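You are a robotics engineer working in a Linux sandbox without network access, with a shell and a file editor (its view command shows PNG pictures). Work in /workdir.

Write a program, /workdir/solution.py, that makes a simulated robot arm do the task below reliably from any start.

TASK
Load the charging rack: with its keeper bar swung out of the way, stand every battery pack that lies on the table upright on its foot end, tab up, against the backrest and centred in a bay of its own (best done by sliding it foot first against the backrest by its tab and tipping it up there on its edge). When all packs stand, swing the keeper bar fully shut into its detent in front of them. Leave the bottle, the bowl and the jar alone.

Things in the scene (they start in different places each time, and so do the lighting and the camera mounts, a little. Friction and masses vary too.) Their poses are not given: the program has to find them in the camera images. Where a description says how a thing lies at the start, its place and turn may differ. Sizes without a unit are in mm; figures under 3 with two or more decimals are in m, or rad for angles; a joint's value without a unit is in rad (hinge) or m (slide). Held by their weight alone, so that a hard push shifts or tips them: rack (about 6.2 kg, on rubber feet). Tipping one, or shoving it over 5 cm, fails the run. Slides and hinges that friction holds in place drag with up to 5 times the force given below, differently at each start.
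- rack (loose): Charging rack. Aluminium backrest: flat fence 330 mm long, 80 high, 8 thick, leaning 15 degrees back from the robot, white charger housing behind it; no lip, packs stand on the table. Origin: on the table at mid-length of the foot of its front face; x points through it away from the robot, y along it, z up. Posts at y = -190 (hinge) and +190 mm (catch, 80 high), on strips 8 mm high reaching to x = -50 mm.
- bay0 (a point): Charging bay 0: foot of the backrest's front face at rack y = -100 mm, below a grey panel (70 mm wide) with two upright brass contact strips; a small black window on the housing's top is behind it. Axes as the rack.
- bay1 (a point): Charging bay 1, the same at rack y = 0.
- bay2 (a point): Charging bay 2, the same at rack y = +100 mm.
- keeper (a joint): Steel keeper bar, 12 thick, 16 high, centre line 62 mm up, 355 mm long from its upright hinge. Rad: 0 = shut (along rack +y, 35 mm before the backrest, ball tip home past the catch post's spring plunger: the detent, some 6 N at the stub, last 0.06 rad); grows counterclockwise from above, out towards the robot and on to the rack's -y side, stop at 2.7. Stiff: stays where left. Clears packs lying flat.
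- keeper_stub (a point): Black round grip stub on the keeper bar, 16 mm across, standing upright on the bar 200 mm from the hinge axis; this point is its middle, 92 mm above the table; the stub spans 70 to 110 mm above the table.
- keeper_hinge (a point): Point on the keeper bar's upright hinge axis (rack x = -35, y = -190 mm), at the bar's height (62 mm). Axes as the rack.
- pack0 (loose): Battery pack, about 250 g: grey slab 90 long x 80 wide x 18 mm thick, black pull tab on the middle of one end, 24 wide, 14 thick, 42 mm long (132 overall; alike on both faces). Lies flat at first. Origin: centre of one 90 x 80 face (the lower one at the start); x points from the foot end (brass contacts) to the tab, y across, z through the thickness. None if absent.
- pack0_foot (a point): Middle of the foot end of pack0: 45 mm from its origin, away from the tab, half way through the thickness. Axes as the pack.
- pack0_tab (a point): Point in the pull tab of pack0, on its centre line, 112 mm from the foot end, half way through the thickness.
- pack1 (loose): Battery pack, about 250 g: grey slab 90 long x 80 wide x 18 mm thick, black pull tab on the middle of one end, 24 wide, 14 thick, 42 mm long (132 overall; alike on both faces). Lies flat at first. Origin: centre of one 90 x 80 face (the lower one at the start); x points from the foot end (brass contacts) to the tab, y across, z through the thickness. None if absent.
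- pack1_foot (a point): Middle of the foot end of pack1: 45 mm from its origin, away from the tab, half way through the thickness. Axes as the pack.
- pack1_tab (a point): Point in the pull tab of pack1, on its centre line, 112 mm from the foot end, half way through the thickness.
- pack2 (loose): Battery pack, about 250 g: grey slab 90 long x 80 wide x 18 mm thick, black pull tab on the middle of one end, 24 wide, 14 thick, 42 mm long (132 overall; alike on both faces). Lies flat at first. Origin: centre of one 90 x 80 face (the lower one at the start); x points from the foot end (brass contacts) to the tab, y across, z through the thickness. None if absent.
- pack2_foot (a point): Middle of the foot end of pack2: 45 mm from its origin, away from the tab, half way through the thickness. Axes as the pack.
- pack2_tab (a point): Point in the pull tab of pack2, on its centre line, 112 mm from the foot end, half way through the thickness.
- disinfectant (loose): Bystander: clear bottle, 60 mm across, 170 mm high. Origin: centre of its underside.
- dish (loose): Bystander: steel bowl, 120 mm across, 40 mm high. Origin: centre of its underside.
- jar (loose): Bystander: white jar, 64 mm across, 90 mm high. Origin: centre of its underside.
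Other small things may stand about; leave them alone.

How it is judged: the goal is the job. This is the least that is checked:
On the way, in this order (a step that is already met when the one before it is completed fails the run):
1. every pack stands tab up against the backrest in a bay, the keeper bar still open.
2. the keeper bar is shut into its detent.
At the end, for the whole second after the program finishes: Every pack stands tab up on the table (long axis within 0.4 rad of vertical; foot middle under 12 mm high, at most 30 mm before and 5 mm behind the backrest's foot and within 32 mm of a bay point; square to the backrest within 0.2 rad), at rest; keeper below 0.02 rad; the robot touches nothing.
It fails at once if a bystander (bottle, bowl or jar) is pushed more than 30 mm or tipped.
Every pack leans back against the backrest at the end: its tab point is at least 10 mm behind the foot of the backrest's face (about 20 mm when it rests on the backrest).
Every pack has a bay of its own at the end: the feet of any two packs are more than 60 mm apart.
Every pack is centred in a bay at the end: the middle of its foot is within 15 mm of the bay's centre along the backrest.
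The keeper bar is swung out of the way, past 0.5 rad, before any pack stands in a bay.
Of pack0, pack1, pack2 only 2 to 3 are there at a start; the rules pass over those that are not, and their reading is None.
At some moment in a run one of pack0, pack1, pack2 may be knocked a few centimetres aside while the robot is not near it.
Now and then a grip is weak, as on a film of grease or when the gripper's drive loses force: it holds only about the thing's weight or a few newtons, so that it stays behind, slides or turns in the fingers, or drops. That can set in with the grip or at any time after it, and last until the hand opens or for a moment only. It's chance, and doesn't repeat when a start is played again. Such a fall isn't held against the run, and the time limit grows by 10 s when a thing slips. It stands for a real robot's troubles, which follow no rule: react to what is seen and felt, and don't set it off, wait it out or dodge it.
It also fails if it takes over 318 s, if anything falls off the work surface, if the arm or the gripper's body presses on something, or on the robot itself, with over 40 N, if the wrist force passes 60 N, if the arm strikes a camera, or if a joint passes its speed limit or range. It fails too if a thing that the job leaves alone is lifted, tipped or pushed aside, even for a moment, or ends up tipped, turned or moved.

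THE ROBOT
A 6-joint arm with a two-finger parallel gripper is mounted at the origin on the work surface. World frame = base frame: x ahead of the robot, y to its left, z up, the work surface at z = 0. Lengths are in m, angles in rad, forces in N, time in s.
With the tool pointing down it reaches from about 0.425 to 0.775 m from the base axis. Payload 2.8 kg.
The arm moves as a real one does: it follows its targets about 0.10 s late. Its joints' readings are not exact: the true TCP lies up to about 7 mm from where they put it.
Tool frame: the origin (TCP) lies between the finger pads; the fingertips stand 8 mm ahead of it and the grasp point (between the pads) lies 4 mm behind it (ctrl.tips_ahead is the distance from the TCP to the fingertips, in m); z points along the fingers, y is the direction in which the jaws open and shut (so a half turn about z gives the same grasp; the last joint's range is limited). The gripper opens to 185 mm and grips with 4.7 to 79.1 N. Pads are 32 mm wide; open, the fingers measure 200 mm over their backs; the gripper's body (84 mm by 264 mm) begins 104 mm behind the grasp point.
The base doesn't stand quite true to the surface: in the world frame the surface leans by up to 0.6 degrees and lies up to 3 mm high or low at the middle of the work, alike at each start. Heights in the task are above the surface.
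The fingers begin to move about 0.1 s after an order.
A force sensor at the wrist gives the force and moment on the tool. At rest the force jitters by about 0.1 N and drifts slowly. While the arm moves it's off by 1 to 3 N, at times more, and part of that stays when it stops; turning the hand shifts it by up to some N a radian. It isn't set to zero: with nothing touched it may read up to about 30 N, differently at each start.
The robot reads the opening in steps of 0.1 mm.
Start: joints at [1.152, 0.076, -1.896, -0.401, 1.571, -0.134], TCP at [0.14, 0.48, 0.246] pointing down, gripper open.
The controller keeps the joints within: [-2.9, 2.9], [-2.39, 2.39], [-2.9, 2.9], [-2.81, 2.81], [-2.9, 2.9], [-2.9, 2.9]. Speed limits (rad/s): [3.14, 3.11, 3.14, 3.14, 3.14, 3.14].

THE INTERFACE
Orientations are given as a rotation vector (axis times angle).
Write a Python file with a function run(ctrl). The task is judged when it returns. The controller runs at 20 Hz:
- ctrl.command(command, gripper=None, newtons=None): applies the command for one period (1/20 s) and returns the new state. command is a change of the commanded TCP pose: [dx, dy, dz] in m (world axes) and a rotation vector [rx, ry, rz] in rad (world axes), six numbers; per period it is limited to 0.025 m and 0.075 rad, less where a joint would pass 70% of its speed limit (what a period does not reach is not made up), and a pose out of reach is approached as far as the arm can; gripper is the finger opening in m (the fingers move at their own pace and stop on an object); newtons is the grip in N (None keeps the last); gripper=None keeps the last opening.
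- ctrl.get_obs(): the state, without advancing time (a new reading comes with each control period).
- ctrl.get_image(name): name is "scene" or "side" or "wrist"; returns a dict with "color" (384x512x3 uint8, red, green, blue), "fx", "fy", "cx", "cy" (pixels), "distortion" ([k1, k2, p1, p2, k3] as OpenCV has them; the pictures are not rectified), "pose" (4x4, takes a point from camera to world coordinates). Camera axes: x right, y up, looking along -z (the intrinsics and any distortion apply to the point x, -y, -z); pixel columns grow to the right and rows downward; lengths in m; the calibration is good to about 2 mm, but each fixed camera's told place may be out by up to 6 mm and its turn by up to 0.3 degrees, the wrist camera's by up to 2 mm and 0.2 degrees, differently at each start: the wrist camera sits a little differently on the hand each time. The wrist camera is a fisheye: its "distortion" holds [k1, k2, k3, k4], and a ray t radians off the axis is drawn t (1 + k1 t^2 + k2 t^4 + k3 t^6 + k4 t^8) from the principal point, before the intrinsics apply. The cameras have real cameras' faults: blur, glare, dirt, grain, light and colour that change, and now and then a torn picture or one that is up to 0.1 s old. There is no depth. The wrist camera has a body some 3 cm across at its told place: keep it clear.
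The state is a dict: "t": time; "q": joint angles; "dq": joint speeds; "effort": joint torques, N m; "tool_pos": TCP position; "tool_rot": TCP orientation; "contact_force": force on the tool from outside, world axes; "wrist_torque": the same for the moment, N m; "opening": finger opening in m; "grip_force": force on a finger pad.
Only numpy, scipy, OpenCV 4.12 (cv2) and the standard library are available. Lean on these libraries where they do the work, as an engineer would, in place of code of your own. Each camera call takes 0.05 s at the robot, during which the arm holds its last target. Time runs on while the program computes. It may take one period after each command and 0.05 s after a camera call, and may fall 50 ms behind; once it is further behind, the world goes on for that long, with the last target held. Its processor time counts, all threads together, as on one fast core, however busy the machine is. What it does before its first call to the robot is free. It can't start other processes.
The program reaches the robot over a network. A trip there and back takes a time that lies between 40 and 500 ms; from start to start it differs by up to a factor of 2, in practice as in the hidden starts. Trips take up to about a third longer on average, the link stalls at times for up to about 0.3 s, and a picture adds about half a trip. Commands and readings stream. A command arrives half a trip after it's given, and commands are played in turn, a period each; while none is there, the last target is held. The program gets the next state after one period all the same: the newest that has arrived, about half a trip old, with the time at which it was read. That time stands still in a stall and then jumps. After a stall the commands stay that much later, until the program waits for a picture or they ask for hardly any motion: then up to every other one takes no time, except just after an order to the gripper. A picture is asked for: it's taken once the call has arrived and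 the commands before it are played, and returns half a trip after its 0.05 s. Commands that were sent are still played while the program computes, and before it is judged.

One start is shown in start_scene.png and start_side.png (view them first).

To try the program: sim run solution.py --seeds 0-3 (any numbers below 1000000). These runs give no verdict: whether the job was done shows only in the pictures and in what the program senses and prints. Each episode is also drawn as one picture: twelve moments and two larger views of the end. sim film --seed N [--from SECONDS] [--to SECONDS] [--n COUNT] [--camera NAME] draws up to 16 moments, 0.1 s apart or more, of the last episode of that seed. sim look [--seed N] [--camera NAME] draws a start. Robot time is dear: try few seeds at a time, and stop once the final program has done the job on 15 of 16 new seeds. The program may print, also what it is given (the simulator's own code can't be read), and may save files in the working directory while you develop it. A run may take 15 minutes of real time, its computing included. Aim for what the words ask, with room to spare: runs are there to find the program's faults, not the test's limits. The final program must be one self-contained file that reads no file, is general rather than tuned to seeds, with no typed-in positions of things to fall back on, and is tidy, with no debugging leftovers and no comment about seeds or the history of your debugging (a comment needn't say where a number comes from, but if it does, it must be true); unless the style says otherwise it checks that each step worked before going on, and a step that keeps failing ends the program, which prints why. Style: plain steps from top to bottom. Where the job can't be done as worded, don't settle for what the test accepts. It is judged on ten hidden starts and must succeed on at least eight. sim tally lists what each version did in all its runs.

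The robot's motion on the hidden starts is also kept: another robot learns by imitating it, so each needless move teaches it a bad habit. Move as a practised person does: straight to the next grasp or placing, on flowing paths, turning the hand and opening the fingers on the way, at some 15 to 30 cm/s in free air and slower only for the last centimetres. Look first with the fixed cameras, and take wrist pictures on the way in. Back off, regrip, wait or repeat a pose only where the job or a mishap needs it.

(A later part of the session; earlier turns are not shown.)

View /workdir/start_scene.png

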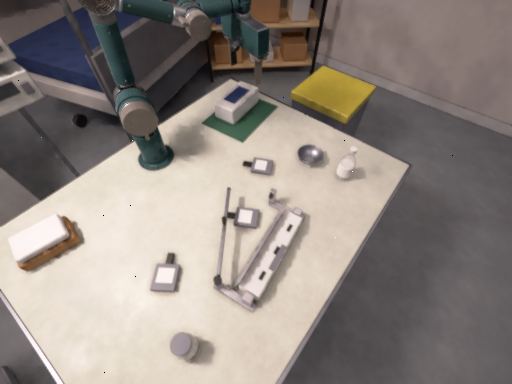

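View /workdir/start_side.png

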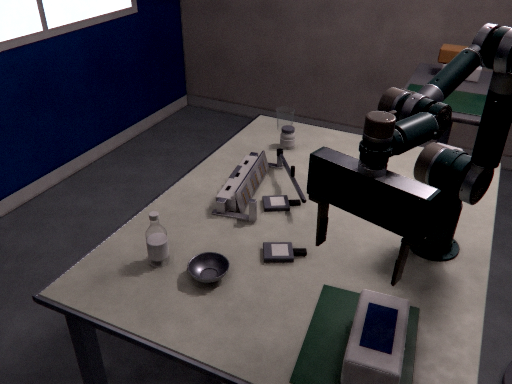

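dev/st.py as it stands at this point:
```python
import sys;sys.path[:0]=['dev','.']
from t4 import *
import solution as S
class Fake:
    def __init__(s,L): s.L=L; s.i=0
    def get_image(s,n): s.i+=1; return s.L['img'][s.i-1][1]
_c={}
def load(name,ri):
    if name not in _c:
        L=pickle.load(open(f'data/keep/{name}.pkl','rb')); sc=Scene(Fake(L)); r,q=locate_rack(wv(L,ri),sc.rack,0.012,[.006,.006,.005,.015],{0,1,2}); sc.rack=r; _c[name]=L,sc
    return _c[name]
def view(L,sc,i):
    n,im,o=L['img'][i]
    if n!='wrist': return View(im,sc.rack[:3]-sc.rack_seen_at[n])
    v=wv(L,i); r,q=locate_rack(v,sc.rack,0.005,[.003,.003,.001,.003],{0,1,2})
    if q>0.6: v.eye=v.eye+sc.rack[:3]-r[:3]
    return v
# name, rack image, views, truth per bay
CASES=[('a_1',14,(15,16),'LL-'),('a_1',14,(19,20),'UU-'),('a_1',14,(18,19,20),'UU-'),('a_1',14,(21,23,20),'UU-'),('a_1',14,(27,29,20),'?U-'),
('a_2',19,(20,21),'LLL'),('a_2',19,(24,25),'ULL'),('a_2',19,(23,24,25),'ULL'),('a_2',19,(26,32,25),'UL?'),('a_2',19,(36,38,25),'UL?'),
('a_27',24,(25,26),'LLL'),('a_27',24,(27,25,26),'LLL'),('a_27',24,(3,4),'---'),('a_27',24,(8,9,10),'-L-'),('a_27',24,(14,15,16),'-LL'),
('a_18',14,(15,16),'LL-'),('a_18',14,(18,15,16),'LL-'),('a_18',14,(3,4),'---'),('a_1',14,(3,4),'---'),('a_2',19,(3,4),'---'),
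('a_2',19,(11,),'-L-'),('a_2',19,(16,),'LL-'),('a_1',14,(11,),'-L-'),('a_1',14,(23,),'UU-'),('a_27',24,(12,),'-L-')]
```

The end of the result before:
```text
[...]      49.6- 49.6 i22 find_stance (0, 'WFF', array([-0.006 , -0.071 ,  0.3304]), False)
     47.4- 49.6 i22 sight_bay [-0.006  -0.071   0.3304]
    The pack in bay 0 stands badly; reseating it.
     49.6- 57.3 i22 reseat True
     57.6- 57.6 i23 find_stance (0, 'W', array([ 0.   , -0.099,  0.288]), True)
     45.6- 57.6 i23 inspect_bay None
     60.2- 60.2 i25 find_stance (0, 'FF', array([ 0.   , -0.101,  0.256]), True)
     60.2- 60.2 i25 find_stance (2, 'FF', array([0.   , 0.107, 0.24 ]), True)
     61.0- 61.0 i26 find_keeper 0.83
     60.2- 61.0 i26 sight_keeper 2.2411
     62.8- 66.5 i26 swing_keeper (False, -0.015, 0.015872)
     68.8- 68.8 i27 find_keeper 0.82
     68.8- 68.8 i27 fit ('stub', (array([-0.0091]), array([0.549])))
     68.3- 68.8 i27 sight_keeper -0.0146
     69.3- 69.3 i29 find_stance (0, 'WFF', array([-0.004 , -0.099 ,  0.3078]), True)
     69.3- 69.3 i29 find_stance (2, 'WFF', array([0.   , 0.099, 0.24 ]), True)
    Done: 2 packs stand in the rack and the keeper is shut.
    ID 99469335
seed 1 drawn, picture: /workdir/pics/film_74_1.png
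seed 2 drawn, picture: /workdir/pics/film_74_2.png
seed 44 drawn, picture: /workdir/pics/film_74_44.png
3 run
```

```bash
cd /workdir && cat > dev/t17.py <<'E'
from st import *
import glob
for f in sorted(glob.glob('data/run_*.pkl')):
    L=pickle.load(open(f,'rb')); sc=Scene(Fake(L)); P=np.array([o['tool_pos'] for d,k,o in L['st']]); A=R.from_rotvec([o['tool_rot'] for d,k,o in L['st']]).as_matrix()
    row=[]
    for base,r,h in sc.bystanders:
        loc=np.einsum('nij,ni->nj',A,base-P)
        body=np.hypot(np.maximum(abs(loc[:,0])-.042,0),np.maximum(abs(loc[:,1])-.132,0))-r
        fing=np.hypot(np.maximum(abs(loc[:,0])-.016,0),np.maximum(abs(loc[:,1])-.035,0))-r
        row.append((h,base[:2].round(2).tolist(),'body',round(np.where(P[:,2]+.108<h+.015,body,1).min(),3),'fing',round(np.where(P[:,2]-.008<h+.015,fing,1).min(),3)))
    print(f[9:-4],*sorted(row))
E
python3 dev/t17.py | sed 's/np.float64//g'; python3 -m pyflakes solution.py; awk 'length>120{print FILENAME":"NR": "length}' solution.py | wc -l; wc -l solution.py; sim tally | tail -12
```

```text
0 (0.04, [0.54, 0.47], 'body', (1.0), 'fing', (0.151)) (0.09, [0.67, -0.35], 'body', (1.0), 'fing', (0.227)) (0.17, [0.66, 0.35], 'body', (0.039), 'fing', (0.136))
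1 (0.04, [0.55, 0.53], 'body', (1.0), 'fing', (0.463)) (0.09, [0.68, -0.37], 'body', (1.0), 'fing', (0.11)) (0.17, [0.67, 0.37], 'body', (0.25), 'fing', (0.247))
18 (0.04, [0.52, 0.53], 'body', (1.0), 'fing', (0.348)) (0.09, [0.71, -0.36], 'body', (1.0), 'fing', (0.237)) (0.17, [0.7, 0.36], 'body', (0.139), 'fing', (0.182))
2 (0.04, [0.53, 0.54], 'body', (1.0), 'fing', (0.109)) (0.09, [0.66, -0.38], 'body', (1.0), 'fing', (0.148)) (0.17, [0.69, 0.43], 'body', (0.184), 'fing', (0.221))
27 (0.04, [0.48, 0.53], 'body', (1.0), 'fing', (0.131)) (0.09, [0.71, -0.35], 'body', (1.0), 'fing', (0.14)) (0.17, [0.69, 0.38], 'body', (0.125), 'fing', (0.196))
30 (0.04, [0.53, 0.47], 'body', (1.0), 'fing', (0.148)) (0.09, [0.7, -0.38], 'body', (1.0), 'fing', (0.234)) (0.17, [0.71, 0.45], 'body', (0.241), 'fing', (0.289))
31 (0.04, [0.5, 0.49], 'body', (1.0), 'fing', (0.116)) (0.09, [0.71, -0.42], 'body', (1.0), 'fing', (0.14))
32 (0.04, [0.53, 0.52], 'body', (1.0), 'fing', (0.134)) (0.09, [0.63, -0.38], 'body', (1.0), 'fing', (0.144)) (0.17, [0.65, 0.42], 'body', (0.153), 'fing', (0.201))
33 (0.04, [0.53, 0.53], 'body', (1.0), 'fing', (0.248)) (0.09, [0.65, -0.38], 'body', (1.0), 'fing', (0.149)) (0.17, [0.67, 0.44], 'body', (0.142), 'fing', (0.238))
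34 (0.04, [0.55, 0.46], 'body', (1.0), 'fing', (0.135)) (0.09, [0.65, -0.34], 'body', (1.0), 'fing', (0.114)) (0.17, [0.69, 0.44], 'body', (0.085), 'fing', (0.146))
35 (0.04, [0.48, 0.51], 'body', (1.0), 'fing', (0.206)) (0.09, [0.69, -0.37], 'body', (1.0), 'fing', (0.108)) (0.17, [0.64, 0.44], 'body', (0.118), 'fing', (0.194))
36 (0.04, [0.48, 0.49], 'body', (1.0), 'fing', (0.404)) (0.09, [0.66, -0.4], 'body', (1.0), 'fing', (0.17)) (0.17, [0.66, 0.44], 'body', (0.282), 'fing', (0.282))
37 (0.04, [0.57, 0.51], 'body', (1.0), 'fing', (0.228)) (0.09, [0.65, -0.41], 'body', (1.0), 'fing', (0.267)) (0.17, [0.68, 0.38], 'body', (0.066), 'fing', (0.145))
38 (0.04, [0.46, 0.45], 'body', (1.0), 'fing', (0.271)) (0.09, [0.66, -0.35], 'body', (1.0), 'fing', (0.152)) (0.17, [0.71, 0.36], 'body', (0.168), 'fing', (0.208))
39 (0.04, [0.58, 0.48], 'body', (1.0), 'fing', (0.136)) (0.09, [0.71, -0.39], 'body', (1.0), 'fing', (0.217)) (0.17, [0.7, 0.44], 'body', (0.163), 'fing', (0.227))
4 (0.04, [0.49, 0.48], 'body', (1.0), 'fing', (0.184)) (0.09, [0.74, -0.41], 'body', (1.0), 'fing', (0.206)) (0.17, [0.7, 0.38], 'body', (0.156), 'fing', (0.219))
40 (0.04, [0.54, 0.48], 'body', (1.0), 'fing', (0.211)) (0.09, [0.71, -0.39], 'body', (1.0), 'fing', (0.264)) (0.17, [0.64, 0.39], 'body', (0.149), 'fing', (0.213))
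41 (0.04, [0.52, 0.48], 'body', (1.0), 'fing', (0.427)) (0.09, [0.7, -0.4], 'body', (1.0), 'fing', (0.098)) (0.17, [0.62, 0.44], 'body', (0.308), 'fing', (0.32))
42 (0.04, [0.55, 0.52], 'body', (1.0), 'fing', (0.135)) (0.09, [0.68, -0.4], 'body', (1.0), 'fing', (0.185)) (0.17, [0.65, 0.39], 'body', (0.099), 'fing', (0.131))
43 (0.04, [0.54, 0.52], 'body', (1.0), 'fing', (0.222)) (0.09, [0.7, -0.41], 'body', (1.0), 'fing', (0.165)) (0.17, [0.69, 0.42], 'body', (0.122), 'fing', (0.182))
44 (0.09, [0.71, -0.4], 'body', (1.0), 'fing', (0.19)) (0.17, [0.68, 0.38], 'body', (0.153), 'fing', (0.156))
14
1293 solution.py
version 6, dev/probe6.py: 1 runs, on seeds 3; peak wrist force 0 N, highest fall 0 mm, largest shift of a thing to be left alone 0 mm
version 7, dev/traced.py: 1 runs, on seeds 1; peak wrist force 18 N, highest fall 14 mm, largest shift of a thing to be left alone 0 mm
version 8, dev/traced.py: 2 runs, on seeds 0,2; peak wrist force 17 N, highest fall 21 mm, largest shift of a thing to be left alone 0 mm
version 9, dev/traced.py: 4 runs, on seeds 0,4,18,27; peak wrist force 26 N, highest fall 2 mm, largest shift of a thing to be left alone 0 mm
version 10, dev/traced.py: 4 runs, on seeds 1-2,18,27; peak wrist force 60 N, highest fall 0 mm, largest shift of a thing to be left alone 0 mm
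version 11, dev/traced.py: 3 runs, on seeds 1-2,27; peak wrist force 28 N, highest fall 0 mm, largest shift of a thing to be left alone 0 mm
version 12, dev/traced.py: 2 runs, on seeds 1-2; peak wrist force 26 N, highest fall 0 mm, largest shift of a thing to be left alone 0 mm
version 13, dev/traced.py: 6 runs, on seeds 30-35; peak wrist force 32 N, highest fall 0 mm, largest shift of a thing to be left alone 0 mm
version 14, dev/traced.py: 6 runs, on seeds 36-41; peak wrist force 31 N, highest fall 0 mm, largest shift of a thing to be left alone 0 mm
version 15, dev/traced.py: 7 runs, on seeds 36-38,41-44; peak wrist force 27 N, highest fall 0 mm, largest shift of a thing to be left alone 0 mm
version 16, dev/traced.py: 3 runs, on seeds 1-2,44; peak wrist force 26 N, highest fall 21 mm, largest shift of a thing to be left alone 0 mm
The program as it stands hasn't run.
```

```bash
cd /workdir && python3 - <<'E'
import ast,re,collections
s=open('solution.py').read(); t=ast.parse(s)
names=[n.name for n in ast.walk(t) if isinstance(n,(ast.FunctionDef,ast.ClassDef))]+[x.id for n in t.body if isinstance(n,ast.Assign) for g in n.targets for x in ast.walk(g) if isinstance(x,ast.Name)]
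print([n for n in names if len(re.findall(r'\b'+n+r'\b',s))<2]); print([k for k,v in collections.Counter(names).items() if v>1])
E
awk 'length>120{print NR": "$0}' solution.py; sed -n 395,640p solution.py
```

```bash
cd /workdir && sed -n '930,1300p' solution.py
```

```text
['run']
['__init__']
161:     return join(rod_outline(stub + spread(0.074, 0.110) * Z, Z, 0.008, eye, True), disc_rim(stub + 0.109 * Z, 0.008, True, 12))
212:     return join(disc_rim(base + 0.088 * Z, 0.032, True), rod_outline(base + spread(0, 0.08, 0.016) * Z, Z, 0.032, eye, False))
349:             change = np.linalg.solve(rows.T @ (robust[:, None] * rows) + np.eye(len(prior)), rows.T @ (robust * wanted) + prior)
384:         field[:len(grid), :len(grid[0])] = edge_field(sample(view.grey, pixels))[0] * sample(view.clear, pixels)[..., None]
498:     free = (np.hypot(*bases.T[:2]) > 0.45) & (abs(local[:, 1]) > 0.26) & ~((radius < 0.38) & (angle > 0) & (angle < 2.4))
579:         for distance, new, old in sorted((apart(a, b), i, k) for i, a in enumerate(seen) for k, b in enumerate(self.lying)):
587:         return self.note_lying([found for view in views for found in find_lying_packs(view, WORK_AREA, self.rack[2], 5)])
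817:     distance = np.hypot(np.maximum(x, 0), np.maximum(y, 0)) + np.minimum(np.maximum(x, y), 0) - boxes[:, 5] - parts[:, 2:3]
845:     margin = np.minimum(0.022, np.linspace(*ends, len(blend)) + 0.1 * np.sin(np.linspace(0, np.pi, len(blend)))[:, None])
853:         return np.r_[(np.diff(path, axis=0) * [1, 1, 0.12]).ravel(), 4 * (np.diff(path, 2, axis=0) * [1, 1, 0.12]).ravel(),
932:     return np.sign(ahead) * np.hypot(radius * np.sin(min(abs(ahead), np.pi / 2)), max(radius * np.cos(ahead) - BAR_LENGTH, 0))
1113:     slack = np.interp(pitch, [0, 0.5, 1.2, pitch[-1]], [0, 0.005, 0.005, 0.001])[:, None] * np.column_stack([-cos, 0 * pitch, sin])
1129:     guesses = [np.r_[to_world(hand, distance * X)[:2], scene.rack[2] + 0.001, hand[3], 0.02] for distance in np.arange(0.1, 0.14, 0.002)]
1181:         if stands_well(stance, bay) or (len(stances) > 1 and np.all(abs(stances[-1] - stances[-2]) < [0.007, 0.007, 0.07])):
        cv2.circle(best, (int(column), int(row)), round(0.04 / CELL), -1, cv2.FILLED)
    return places


# ---------------------------------------------------------------- finding the things

WORK_AREA = ((0.20, 0.90), (-0.66, 0.66))


def strongest(supports):
    """Several views' supports as one, in which a view that is blocked or dazzled counts for little."""
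    return np.linalg.norm(np.maximum(supports, 0), 3, axis=0)


def shifted(shape, shifts):
    shape = Edges(*(field[shape.weight > 0] for field in shape))
    return shape._replace(at=shape.at + shifts[:, None])


def locate(view, model, guess, within, leeway, in_sight=0.7):
    """A thing's pose in one view and its support, sought within a distance of the guess."""
    shifts = table_grid(((-within, within + 1e-6),) * 2, within / 5, 0).reshape(-1, 3)
    shift = shifts[view.support(shifted(model(guess, view.eye), shifts), in_sight).argmax()]
    pose, support = fit([view], model, guess + [*shift, 0], leeway, in_sight, rough=True)
    return pose, support[0]


def locate_rack(view, guess, within, leeway, filled=()):
    return locate(view, lambda rack, eye: rack_edges(rack, eye, filled), guess, within, leeway, in_sight=0.12)


def find_keeper(view, rack, angles):
    """The support for each keeper angle, allowing for the hinge being a little off."""
    sideways = (keeper_point(rack, angles + np.pi / 2, 1) - to_world(rack, HINGE))[:, None]
    shape = keeper_edges(rack, angles, view.eye)
    return np.max([view.support(shape._replace(at=shape.at + off * sideways)) for off in (-0.004, 0, 0.004)], axis=0)


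def find_lying_packs(view, area, height, count):
    """The likeliest packs lying flat in one picture, as (pose, support). Not every face has a label."""
    found = []
    for x, y, yaw in sweep([view], "pack", area, height + PACK_THICKNESS, count):
        pack, support = locate(view, lying_edges, np.array([x, y, height, yaw]), 0.01, [0.01, 0.01, 0.004, 0.15])
        shape = lying_edges(pack, view.eye)
        slab, tab, label = (view.support(weighted(shape, PART == part)) for part in ("slab", "tab", "label"))
        found.append((pack, max(min(support, max(slab, label) + 0.2), min(slab, tab) - 0.1)))
    return found


def leaning(gap):
    """How far a pack leans back when it rests on the backrest with its foot a gap before it."""
    return np.arctan(np.tan(LEAN) + gap / BACKREST_HEIGHT)


def find_stance(views, rack, bay):
    """How a pack stands in or near a bay, judged by its black tab; None if none does."""
    upright = [(x, 0, 0) for x in np.arange(-0.036, 0, 0.002)]
    tipped = [(0, 0, lean) for lean in np.arange(0, 0.3, 0.016)]
    slumped = [(-gap, 0, leaning(gap)) for gap in (0.03, 0.037, 0.044, 0.051)]
    ys = BAYS[bay] + np.arange(-0.045, 0.046, 0.002)
    ys = ys[abs(ys) < 0.136]
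    shifts = np.outer(ys, turn(rack[3]) @ Y)

    def score(view, stance):
        rotation, foot = standing_axes(rack, stance)
        outline = view.support(shifted(standing_edges(rack, stance, view.eye, "tab"), shifts), 0.6)
        return 0.55 * outline + 0.45 * view.darkness(TAB_CORE @ rotation.T + foot + shifts[:, None])
    stances = upright + tipped + slumped
    scores = np.average([[score(view, stance) for stance in stances] for view in views], axis=0,
                        weights=[1.5 if view.close_up else 1 for view in views])
    scores[-len(slumped):] -= 0.08
    best, along = np.unravel_index(scores.argmax(), scores.shape)
    if scores[best, along] < 0.58:
        return None
    stance = stances[best] + ys[along] * Y

    # The tab shows little of a small gap behind the foot, but a label does if the front face has one.
    if stance[2] > 0.2 and views[0].close_up:
        stances = [np.array([-gap, stance[1], leaning(gap)]) for gap in np.arange(0, 0.031, 0.002)]
        support = [views[0].support(standing_edges(rack, other, views[0].eye, "label")) for other in stances]
        if max(support) > 0.75:
            return stances[np.argmax(support)]
    return stance


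def tab_point(rack, stance, distance):
    """The point of a standing pack's centre line at a distance from its foot."""
    rotation, foot = standing_axes(rack, stance)
    return foot - distance * rotation[:, 0]


def leans_well(stance):
    return stance is not None and stance[0] > -0.009 and stance[2] > 0.215


def stands_well(stance, bay):
    return leans_well(stance) and abs(stance[1] - BAYS[bay]) < 0.0115


def find_bystanders(views, rack, packs):
    """The bottle, bowl and jar as (base, radius, height); one that can't be made out is left out."""
    bases = table_grid(((0.3, 0.86), WORK_AREA[1]), 0.009, rack[2]).reshape(-1, 3)
    local, (angle, radius) = to_local(rack, bases), keeper_polar(rack, bases)
    free = (np.hypot(*bases.T[:2]) > 0.45) & (abs(local[:, 1]) > 0.26) & ~((radius < 0.38) & (angle > 0) & (angle < 2.4))
    for pack in packs:
        free &= np.linalg.norm(bases - pack_point(pack, 0.055), axis=1) > 0.07
    bases = bases[free]
    kinds = [(bowl_edges, 0.060, 0.040), (jar_edges, 0.032, 0.090), (bottle_edges, 0.030, 0.170)]
    support = np.array([np.mean([view.support(model(bases[:, None], view.eye)) for view in views], axis=0)
                        for model, _, _ in kinds])
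    found = []
    while support.max() > 0.42:
        kind, place = np.unravel_index(support.argmax(), support.shape)
        found.append((bases[place], *kinds[kind][1:]))
        support[kind] = 0
        support[:, np.linalg.norm(bases - bases[place], axis=1) < kinds[kind][1] + 0.045] = 0
    return found


class Scene:
    """What is known of the table. Each fixed camera is shifted so that it agrees on where the rack is."""

    def __init__(self, ctrl):
        self.ctrl = ctrl
        self.lying, self.filled, self.doubtful, self.bystanders = [], set(), set(), []
        self.count = 0                      # of the packs known to be there
        self.false_alarms = Counter()       # how often each bay was doubted, but proved sound from close by
        self.empty_places = []              # where a pack was believed to lie, but wasn't seen from close by
        for _ in range(4):
            views = [View(ctrl.get_image(name)) for name in ("scene", "side")]
            fits = [[locate_rack(view, np.array([x, y, 0, yaw]), 0.013, [0.01, 0.01, 0.001, 0.04]) for view in views]
                    for x, y, yaw in sweep(views, "rack", WORK_AREA, 0.048, 3, slack=5)]
            racks, support = map(np.array, zip(*max(fits, key=lambda pair: pair[0][1] + pair[1][1])))
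            self.rack = np.average(racks, axis=0, weights=support ** 2)
            self.rack_seen_at = dict(zip(("scene", "side"), racks[:, :3]))
            for view, rack in zip(views, racks):
                view.eye = view.eye + self.rack[:3] - rack[:3]
            angles = np.arange(0, 2.7, 0.015)
            keeper_support = strongest([find_keeper(view, self.rack, angles) for view in views])
            self.keeper = angles[keeper_support.argmax()]
            if support.mean() > 0.4 and keeper_support.max() > 0.55:
                break
        else:
            raise Failure("the rack and its keeper can't be made out in the pictures")
        self.update_lying(views)
        self.bystanders = find_bystanders(views, self.rack, self.lying)

    def view(self, name):
        return View(self.ctrl.get_image(name), self.rack[:3] - self.rack_seen_at[name])

    def fixed_views(self):
        return [self.view("scene"), self.view("side")]

    def move_rack(self, rack):
        """Takes a better pose of the rack; what the fixed cameras placed moves along."""
        shift = rack[:3] - self.rack[:3]
        self.rack = rack
        for pack in self.lying:
            pack[:3] += shift
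        self.bystanders = [(base + shift, radius, height) for base, radius, height in self.bystanders]

    def refine_rack(self, view):
        """Measures the rack again in a wrist picture taken over it."""
        rack, support = locate_rack(view, self.rack, 0.006, [0.003, 0.003, 0.002, 0.008], range(len(BAYS)))
        if support > 0.6:
            self.move_rack(rack)

    def believable(self, pack, margin):
        """Whether to believe in a lying pack that has this margin of support. Off to the sides a new one
        needs more, as the bowl looks much like a pack."""
        middle = pack_point(pack, 0.05)
        x, y, _ = to_local(self.rack, middle)
        expected = abs(y) < 0.26 or any(apart(pack, other) < 0.08 for other in self.lying)
        return (margin > (0 if expected else 0.1) and np.hypot(*middle[:2]) > 0.3 and not (x > -0.02 and abs(y) < 0.22)
                and sum(apart(pack, place) < 0.04 for place in self.empty_places) < 2
                and all(np.linalg.norm(middle - base) > radius + 0.015 for base, radius, _ in self.bystanders))

    def note_lying(self, found, least_support=0.66):
        """Notes packs that were found, and keeps those that may have been hidden. True if none was."""
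        seen = []
        for pack, support in sorted(found, key=lambda item: -item[1]):
            if self.believable(pack, support - least_support) and all(apart(pack, other) > 0.045 for other in seen):
                seen.append(pack)
        hidden = list(self.lying)
        for distance, new, old in sorted((apart(a, b), i, k) for i, a in enumerate(seen) for k, b in enumerate(self.lying)):
            if distance < 0.08 and hidden[old] is not None and not any(seen[new] is match for match in hidden):
                hidden[old] = seen[new]
        hidden = [old for old in hidden if not any(old is pack for pack in seen)]
        self.lying = (seen + hidden)[:len(BAYS)]
        return not hidden

    def update_lying(self, views):
        return self.note_lying([found for view in views for found in find_lying_packs(view, WORK_AREA, self.rack[2], 5)])

    def update_near(self, view):
        """Notes the packs in a wrist picture, and returns them."""
        x, y, _ = view.eye
        found = find_lying_packs(view, ((x - 0.24, x + 0.24), (y - 0.24, y + 0.24)), self.rack[2], 4)
        self.note_lying(found, least_support=0.56)
        return [pack for pack in self.lying if any(pack is other for other, _ in found)]

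    def forget(self, pack):
        self.lying = [other for other in self.lying if other is not pack]

    def survey(self):
        if not self.update_lying([self.view("scene")]):
            self.update_lying([self.view("side")])

    def check_bays(self, *wrist_views):
        """Notes as doubtful every filled bay whose pack isn't seen to stand well, and any pack that lies."""
        views = self.fixed_views()
        self.update_lying(views)
        self.doubtful = {bay for bay in self.filled if self.false_alarms[bay] <= len(wrist_views)
                         and not stands_well(find_stance([*wrist_views, *views], self.rack, bay), bay)}

    def all_stand(self):
        return not self.doubtful and not (self.lying and len(self.filled) < len(BAYS))


def pack_point(pack, distance):
    """The point of the table under a lying pack's centre line, at a distance from its foot."""
    return to_world(pack, -distance * X)


def apart(pack, other):
    return np.linalg.norm((pack_point(pack, 0.05) - pack_point(other, 0.05))[:2])


# ---------------------------------------------------------------- the arm

PERIOD = 0.05
FREE_SPEED, TURN_SPEED = 0.28, 1.2
TRAVEL_HEIGHT = 0.175
OVER_TABS = 0.150       # from this height up the fingertips clear standing packs and the stub
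CLOSEST_REACH = 0.41
READY_OPENING = 0.046


def curve(controls, degree=2, count=120):
    """A smooth path from the first pose to the last, drawn towards those between."""
    controls = np.array(controls, float)
    degree = min(degree, len(controls) - 1)
    knots = np.r_[np.zeros(degree), np.linspace(0, 1, len(controls) - degree + 1), np.ones(degree)]
    return BSpline(knots, controls, degree)(np.linspace(0, 1, count))
```

```text
    bearing, radius = keeper_polar(scene.rack, pack_point(pack, GRIP_AT))
    ahead = angle - (bearing + 2 * np.pi if bearing < -1.5 else bearing)
    return np.sign(ahead) * np.hypot(radius * np.sin(min(abs(ahead), np.pi / 2)), max(radius * np.cos(ahead) - BAR_LENGTH, 0))


def choose_keeper_angle(scene):
    """The least opening that leaves the tabs free, if possible all on the bays' side, and spares the bystanders."""
    widest = 2.62
    for base, size, _ in scene.bystanders:
        bearing, radius = keeper_polar(scene.rack, base)
        if bearing > 2 and radius < BAR_LENGTH + size + 0.02:
            widest = min(widest, bearing - np.arcsin(min(1, (size + 0.025) / radius)))

    def cost(angle):
        gaps = np.array([keeper_gap(scene, pack, angle) for pack in scene.lying])
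        return 0.1 * angle + np.sum((gaps < 0) + 5 * (abs(gaps) < 0.045) + 8 * np.maximum(0.09 - abs(gaps), 0))
    return min(np.arange(LEAST_OPEN, widest + 0.01, 0.02), key=cost)


# ---------------------------------------------------------------- the keeper

STUB_WIDTH = 0.016
STUB_GRIP = 12
STUB_GRIP_HEIGHT = 0.092
STUB_LOOK_HEIGHT = 0.170
SWING_SPEED = 0.22
SHUT = 0.01


def stub_pose(rack, angle, height):
    """The hand at the stub with its jaws along the stub's way."""
    return hand_pose(keeper_point(rack, angle, STUB_RADIUS) + height * Z, rack[3] + angle - np.pi / 2)


def go_above_stub(arm, scene):
    arm.travel(stub_pose(scene.rack, scene.keeper, STUB_LOOK_HEIGHT))


def sight_keeper(arm, scene):
    """Measures the keeper's angle with the wrist camera, and returns the picture.

    Until a pack has been set, when it is seen better, the rack's pose is taken from this picture too."""
    for _ in range(3):
        view = arm.look()
        rack, rack_support = locate_rack(view, scene.rack, 0.015, [0.006, 0.006, 0.005, 0.015], scene.filled)
        if rack_support < (0.65 if scene.filled else 0.45):
            rack = scene.rack
        angles = scene.keeper + np.arange(-0.3, 0.3, 0.006)
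        support = find_keeper(view, rack, angles)
        angles = angles[support.argmax()] + np.arange(-0.05, 0.05, 0.003)
        angle = angles[view.support(stub_edges(rack, angles, view.eye)).argmax()]
        found, _ = fit([view], lambda p, eye: stub_edges(rack, p[0], eye), [angle], [0.03])
        if support.max() > 0.4:
            if scene.keeper > SHUT or found[0] > 0.03:      # the stop, once felt, is surer than a picture
                scene.keeper = found[0]
            if not scene.filled:
                scene.move_rack(rack)
            view.eye = view.eye + scene.rack[:3] - rack[:3]
            return view
    raise Failure("the keeper isn't where it should be")


def take_stub(arm, scene):
    """True if the stub is gripped. The grip is light: the pads drive the stub face on, and it may slide on them."""
    sight_keeper(arm, scene)
    arm.descend(stub_pose(scene.rack, max(scene.keeper, 0), STUB_GRIP_HEIGHT))
    arm.close(STUB_GRIP)
    return arm.gripped(STUB_WIDTH)


def swing_keeper(arm, scene, angles, speed, arrived=lambda: False):
    """Swings the gripped keeper through the angles, noting how far it has come; False if the stub gets away."""
    def stop():
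        if not arm.holds(STUB_WIDTH):
            return True
        scene.keeper = keeper_polar(scene.rack, arm.pose[:3])[0]
        return arrived()
    if arm.follow([stub_pose(scene.rack, angle, STUB_GRIP_HEIGHT) for angle in angles], speed, stop=stop):
        scene.keeper = angles[-1]
        return True
    return False


def open_keeper(arm, scene):
    for _ in range(4):
        go_above_stub(arm, scene)
        done = take_stub(arm, scene) and swing_keeper(
            arm, scene, np.linspace(max(scene.keeper, 0), choose_keeper_angle(scene), 100), SWING_SPEED)
        arm.release()
        if done:
            scene.update_lying(scene.fixed_views())
            return
    raise Failure("the keeper won't open")


def shut_keeper(arm, scene):
    """Pushes the keeper through its detent until its stop is felt."""
    if take_stub(arm, scene):
        unloaded = arm.force

        def at_stop():
            if scene.keeper > 0.12:
                unloaded[:] += 0.3 * (arm.force - unloaded)
            push = (unloaded - arm.force) @ turn(scene.rack[3]) @ X
            return push > 22 or (push > 9 and scene.keeper < SHUT)
        angles = np.arange(scene.keeper, -0.06, -0.005)
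        swing_keeper(arm, scene, angles, np.clip(0.01 + 0.7 * angles, 0.01, SWING_SPEED), at_stop)
    arm.give_way(opening=0.036)
    arm.hold(0.35)


def go_to_overview(arm, scene):
    """Rises to where the wrist camera sees the shut keeper and every bay."""
    goal = hand_pose(to_world(scene.rack, [-0.058, 0.084, 0.255]), scene.rack[3] - np.pi / 2)
    arm.travel(goal, opening=None)


# ---------------------------------------------------------------- the packs

PACK_LOOK_HEIGHT = 0.095
PIVOT_GRIP, CARRY_GRIP = 9, 70      # a tab turns in the first grip; the second holds a pack level


def sight_pack(arm, scene, believed):
    """Measures a lying pack with the wrist camera; None if it isn't there."""
    for _ in range(2):
        found = [pack for pack in scene.update_near(arm.look()) if apart(pack, believed) < 0.1]
        if found:
            return min(found, key=lambda pack: apart(pack, believed) - 10 * pack[2] * is_piled(scene, pack))
    scene.forget(believed)
    scene.empty_places.append(believed)
    scene.count -= 1
    return None


def take_tab(arm, scene, pack, awkward):
    """Grips a pack's tab, and meanwhile looks whether anything else has been knocked; False if the grip misses."""
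    if not is_piled(scene, pack):       # a pack's height is poorly seen, but the table is nearly level
        slope = 0.001 + 0.006 * np.linalg.norm((pack - scene.rack)[:2])
        pack[2] = np.clip(pack[2], scene.rack[2] - slope, scene.rack[2] + slope)
    grip = hand_pose(pack_point(pack, GRIP_AT) + GRIP_HEIGHT * Z, pack[3])
    if awkward:
        grip[2] = min(grip[2], scene.rack[2] + GRIP_HEIGHT + 0.002)
        arm.descend(grip + [0, 0, PACK_THICKNESS + 0.004, 0])
        arm.feel_down(grip)
    else:
        arm.descend(grip)
    arm.close(PIVOT_GRIP)
    found = find_lying_packs(scene.view("scene"), WORK_AREA, scene.rack[2], 5)
    scene.forget(pack)
    scene.note_lying([(other, support) for other, support in found if apart(other, pack) > 0.045])
    scene.lying.insert(0, pack)
    return arm.gripped(TAB_WIDTH)


def move_pack(arm, scene, pack, path, lift):
    """Slides or carries the held pack along a path, keeping its pose up to date; False if the hand loses it."""
    end = np.r_[path[-1, :2], scene.rack[2] + GRIP_HEIGHT, path[-1, 2]]
    path = np.column_stack([path[:, :2], np.linspace(arm.target[2], end[2], len(path)) + lift, path[:, 2]])

    def lost():
        if not arm.holds(TAB_WIDTH):
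            return True
        pack[:] = *to_world(arm.pose, GRIP_AT * X)[:2], scene.rack[2], arm.pose[3]
        return False
    if lift == SLIDE_LIFT:
        return arm.follow(path, 0.2, 0.06, stop=lost)
    # The grip eases before the pack is set down, so that it gives if the pack meets the table early.
    return (arm.follow([*path, end + [0, 0, 0.018, 0]], 0.2, newtons=CARRY_GRIP, stop=lost)
            and arm.follow([end + [0, 0, SLIDE_LIFT, 0]], 0.05, 0.05, newtons=PIVOT_GRIP, stop=lost))


def tipping_arc(grip_at):
    """Where the TCP goes, from the bay's point, while a pack turns up about its foot in the corner."""
    pitch = np.linspace(0, np.pi / 2 + LEAN, 80)
    sin, cos, half = np.sin(pitch), np.cos(pitch), PACK_THICKNESS / 2
    # The foot's lower edge slides back along the table as its upper edge comes down the backrest.
    edge_x = np.minimum(0, PACK_THICKNESS * (np.maximum(cos, 0) * np.tan(LEAN) - sin))
    edge_z = PACK_THICKNESS * np.maximum(-cos, 0)
    arc = np.column_stack([edge_x + half * sin - grip_at * cos, 0 * pitch, edge_z + half * cos + grip_at * sin])
    # The tab turns about the middle of its contact with the pads, so it creeps back and down in them.
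    creep = np.outer((pitch / pitch[-1]) ** 2, [0.002, 0, 0.002])
    # A little slack keeps the foot from jamming in the corner.
    slack = np.interp(pitch, [0, 0.5, 1.2, pitch[-1]], [0, 0.005, 0.005, 0.001])[:, None] * np.column_stack([-cos, 0 * pitch, sin])
    arc += creep + slack + (GRIP_HEIGHT - half) * Z
    # A last short stroke forward and down seats the foot.
    return np.vstack([arc, arc[-1] + [0.002, 0, -0.004]])


def tip_up(arm, scene, pack, bay):
    """Slides the held pack against the backrest and tips it up; False if it has slipped."""
    view = arm.look()
    rack, support = locate_rack(view, scene.rack, 0.006, [0.003, 0.003, 0.0003, 0.003], scene.filled)
    if support > 0.5:
        scene.move_rack(rack)
    hand = arm.pose

    def model(held, eye):
        return lying_edges(held, eye, pitch=held[4])
    guesses = [np.r_[to_world(hand, distance * X)[:2], scene.rack[2] + 0.001, hand[3], 0.02] for distance in np.arange(0.1, 0.14, 0.002)]
    guess = max(guesses, key=lambda guess: view.support(model(guess, view.eye)))
    held, support = fit([view], model, guess, [0.003, 0.003, 0.002, 0.02, 0.02])
    grip_at, aside, _ = to_local(hand, held[:3])
    if support[0] < 0.4 or abs(grip_at - GRIP_AT) > 0.007:
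        return False
    arc = tipping_arc(grip_at)
    arc[:, 2] = np.maximum(arc[:, 2], GRIP_HEIGHT + SLIDE_LIFT / 2)
    points = to_world(scene.rack, arc + (BAYS[bay] - aside) * Y)
    path = np.column_stack([points, np.full(len(points), scene.rack[3])])
    path = np.vstack([np.linspace(arm.target, path[0], 10)[1:], path])
    speed = np.r_[np.full(10, 0.05), np.full(len(path) - 10, 0.13)]
    pack[:] = *to_world(scene.rack, BAYS[bay] * Y), scene.rack[3]
    return arm.follow(path, speed, 0.03, stop=lambda: not arm.holds(TAB_WIDTH))


def reseat(arm, scene, bay, stance):
    """Takes a pack that stands badly by its tab, rights it, sets it in the middle of its bay and leans it back.

    The tab is taken near its end, where the fingertips clear the stub of a shut keeper. False if there is no tab."""
    def hand_at(x, y, lean, rise):
        return np.r_[tab_point(scene.rack, (x, y, lean), 0.124) + rise * Z, scene.rack[3]]
    x, y, lean = stance
    arm.travel(hand_at(x, y, lean, 0.04), opening=0.08)
    arm.descend(hand_at(x, y, lean, 0))
    arm.close(6)
    found = arm.gripped(TAB_WIDTH, within=0.008)        # a tab that is askew holds the fingers wider
    if found:
        path = [hand_at(x, y, angle, -0.002) for angle in np.linspace(lean, 0, 8)]
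        path += [hand_at(x, y, 0, 0.003), hand_at(0.003, BAYS[bay], 0, 0.003), hand_at(0.003, BAYS[bay], 0.1, 0.003)]
        path += [hand_at(0, BAYS[bay], LEAN - 0.02, -0.004)]
        arm.follow(path, 0.04, 0.03, stop=lambda: not arm.holds(TAB_WIDTH, within=0.008))
    arm.let_go_gently()
    arm.hold(0.6)
    return found


def left_leaning(arm, scene, bay):
    """Looks down between the open fingers at the pack that they have just let go."""
    view = arm.look(0)
    scene.refine_rack(view)
    return leans_well(find_stance([view], scene.rack, bay))


def sight_bay(arm, scene, bay):
    """How a pack stands in a bay, or None. A pack may be rocking, so bad news has to be seen twice alike."""
    stances = []
    for _ in range(6):
        near, far = arm.look(), scene.fixed_views()
        scene.refine_rack(near)
        stance = find_stance([near, *far], scene.rack, bay)
        stances.append(np.ones(3) if stance is None else stance)
        if stands_well(stance, bay) or (len(stances) > 1 and np.all(abs(stances[-1] - stances[-2]) < [0.007, 0.007, 0.07])):
            break
    scene.update_lying(far)
    scene.update_near(near)
    return stance


def inspect_bay(arm, scene, bay):
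    """Looks at a bay from close by and reseats its pack if need be; notes whether a pack stands there."""
    scene.doubtful.discard(bay)
    scene.filled.add(bay)
    misses = 0
    for _ in range(5):
        arm.travel(np.r_[to_world(scene.rack, [-0.12, BAYS[bay], 0.17]), scene.rack[3]])
        stance = sight_bay(arm, scene, bay)
        if stands_well(stance, bay):
            scene.false_alarms[bay] += 1
            return
        if stance is None or misses == 2:
            scene.filled.discard(bay)
            return
        print(f"The pack in bay {bay} stands badly; reseating it.")
        if not reseat(arm, scene, bay, stance):
            misses += 1
        elif left_leaning(arm, scene, bay):
            return
    raise Failure(f"the pack in bay {bay} won't lean on the backrest")


def load_next_pack(arm, scene):
    """Stands one pack in a bay. If that goes wrong, it leaves the scene noted as it is then."""
    believed = choose_pack(scene)
    arm.travel(hand_pose(pack_point(believed, GRIP_AT) + PACK_LOOK_HEIGHT * Z, believed[3]))
    pack = sight_pack(arm, scene, believed)
    if pack is None:
        scene.update_lying(scene.fixed_views())
        return
    if abs(keeper_gap(scene, pack, scene.keeper)) < 0.038:
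        open_keeper(arm, scene)
        return

    awkward = is_piled(scene, pack) or fingers_blocked(scene, pack)
    if not take_tab(arm, scene, pack, awkward):
        print("The fingers missed a tab; trying again.")
        arm.release()
        return
    bay, path, lift = choose_move(scene, pack, awkward)
    moved = move_pack(arm, scene, pack, path, lift)
    if moved and bay is None:
        arm.release()
        return
    if not (moved and tip_up(arm, scene, pack, bay)):
        print("A pack slipped; taking it again.")
        arm.release()
        scene.survey()
        return
    arm.let_go_gently()

    scene.forget(pack)
    scene.filled.add(bay)
    scene.survey()
    if not left_leaning(arm, scene, bay):
        scene.doubtful.add(bay)


# ---------------------------------------------------------------- the job

def load_rack(ctrl):
    scene = Scene(ctrl)
    arm = Arm(ctrl)
    open_keeper(arm, scene)
    searched, pushes = False, 0
    for _ in range(40):
        known = min(len(scene.lying) + len(scene.filled), len(BAYS))
        if scene.doubtful:
            inspect_bay(arm, scene, min(scene.doubtful))
        elif known > scene.count:
            # A pack that turns up has either been hidden or fallen out of its bay.
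            if scene.filled:
                scene.check_bays()
            if not scene.doubtful:
                scene.count = known
        elif not scene.all_stand():
            if scene.keeper < LEAST_OPEN - 0.2:
                open_keeper(arm, scene)
            load_next_pack(arm, scene)
        elif known < max(scene.count, 2):
            if searched:
                raise Failure("a pack is missing")
            searched, scene.doubtful = True, set(range(len(BAYS))) - scene.filled
        else:
            if scene.keeper > SHUT:
                go_above_stub(arm, scene)
                scene.check_bays()
                if not scene.all_stand():
                    continue
                if pushes == 4:
                    raise Failure("the keeper won't go into its detent")
                pushes += 1
                shut_keeper(arm, scene)
            go_to_overview(arm, scene)
            scene.check_bays(sight_keeper(arm, scene))
            if scene.all_stand() and scene.keeper <= SHUT:
                print(f"Done: {len(scene.filled)} packs stand in the rack and the keeper is shut.")
                return
    raise Failure("the packs won't all stand in their bays")


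def run(ctrl):
    try:
        load_rack(ctrl)
    except Failure as failure:
        print(f"Stopped: {failure}.")
```

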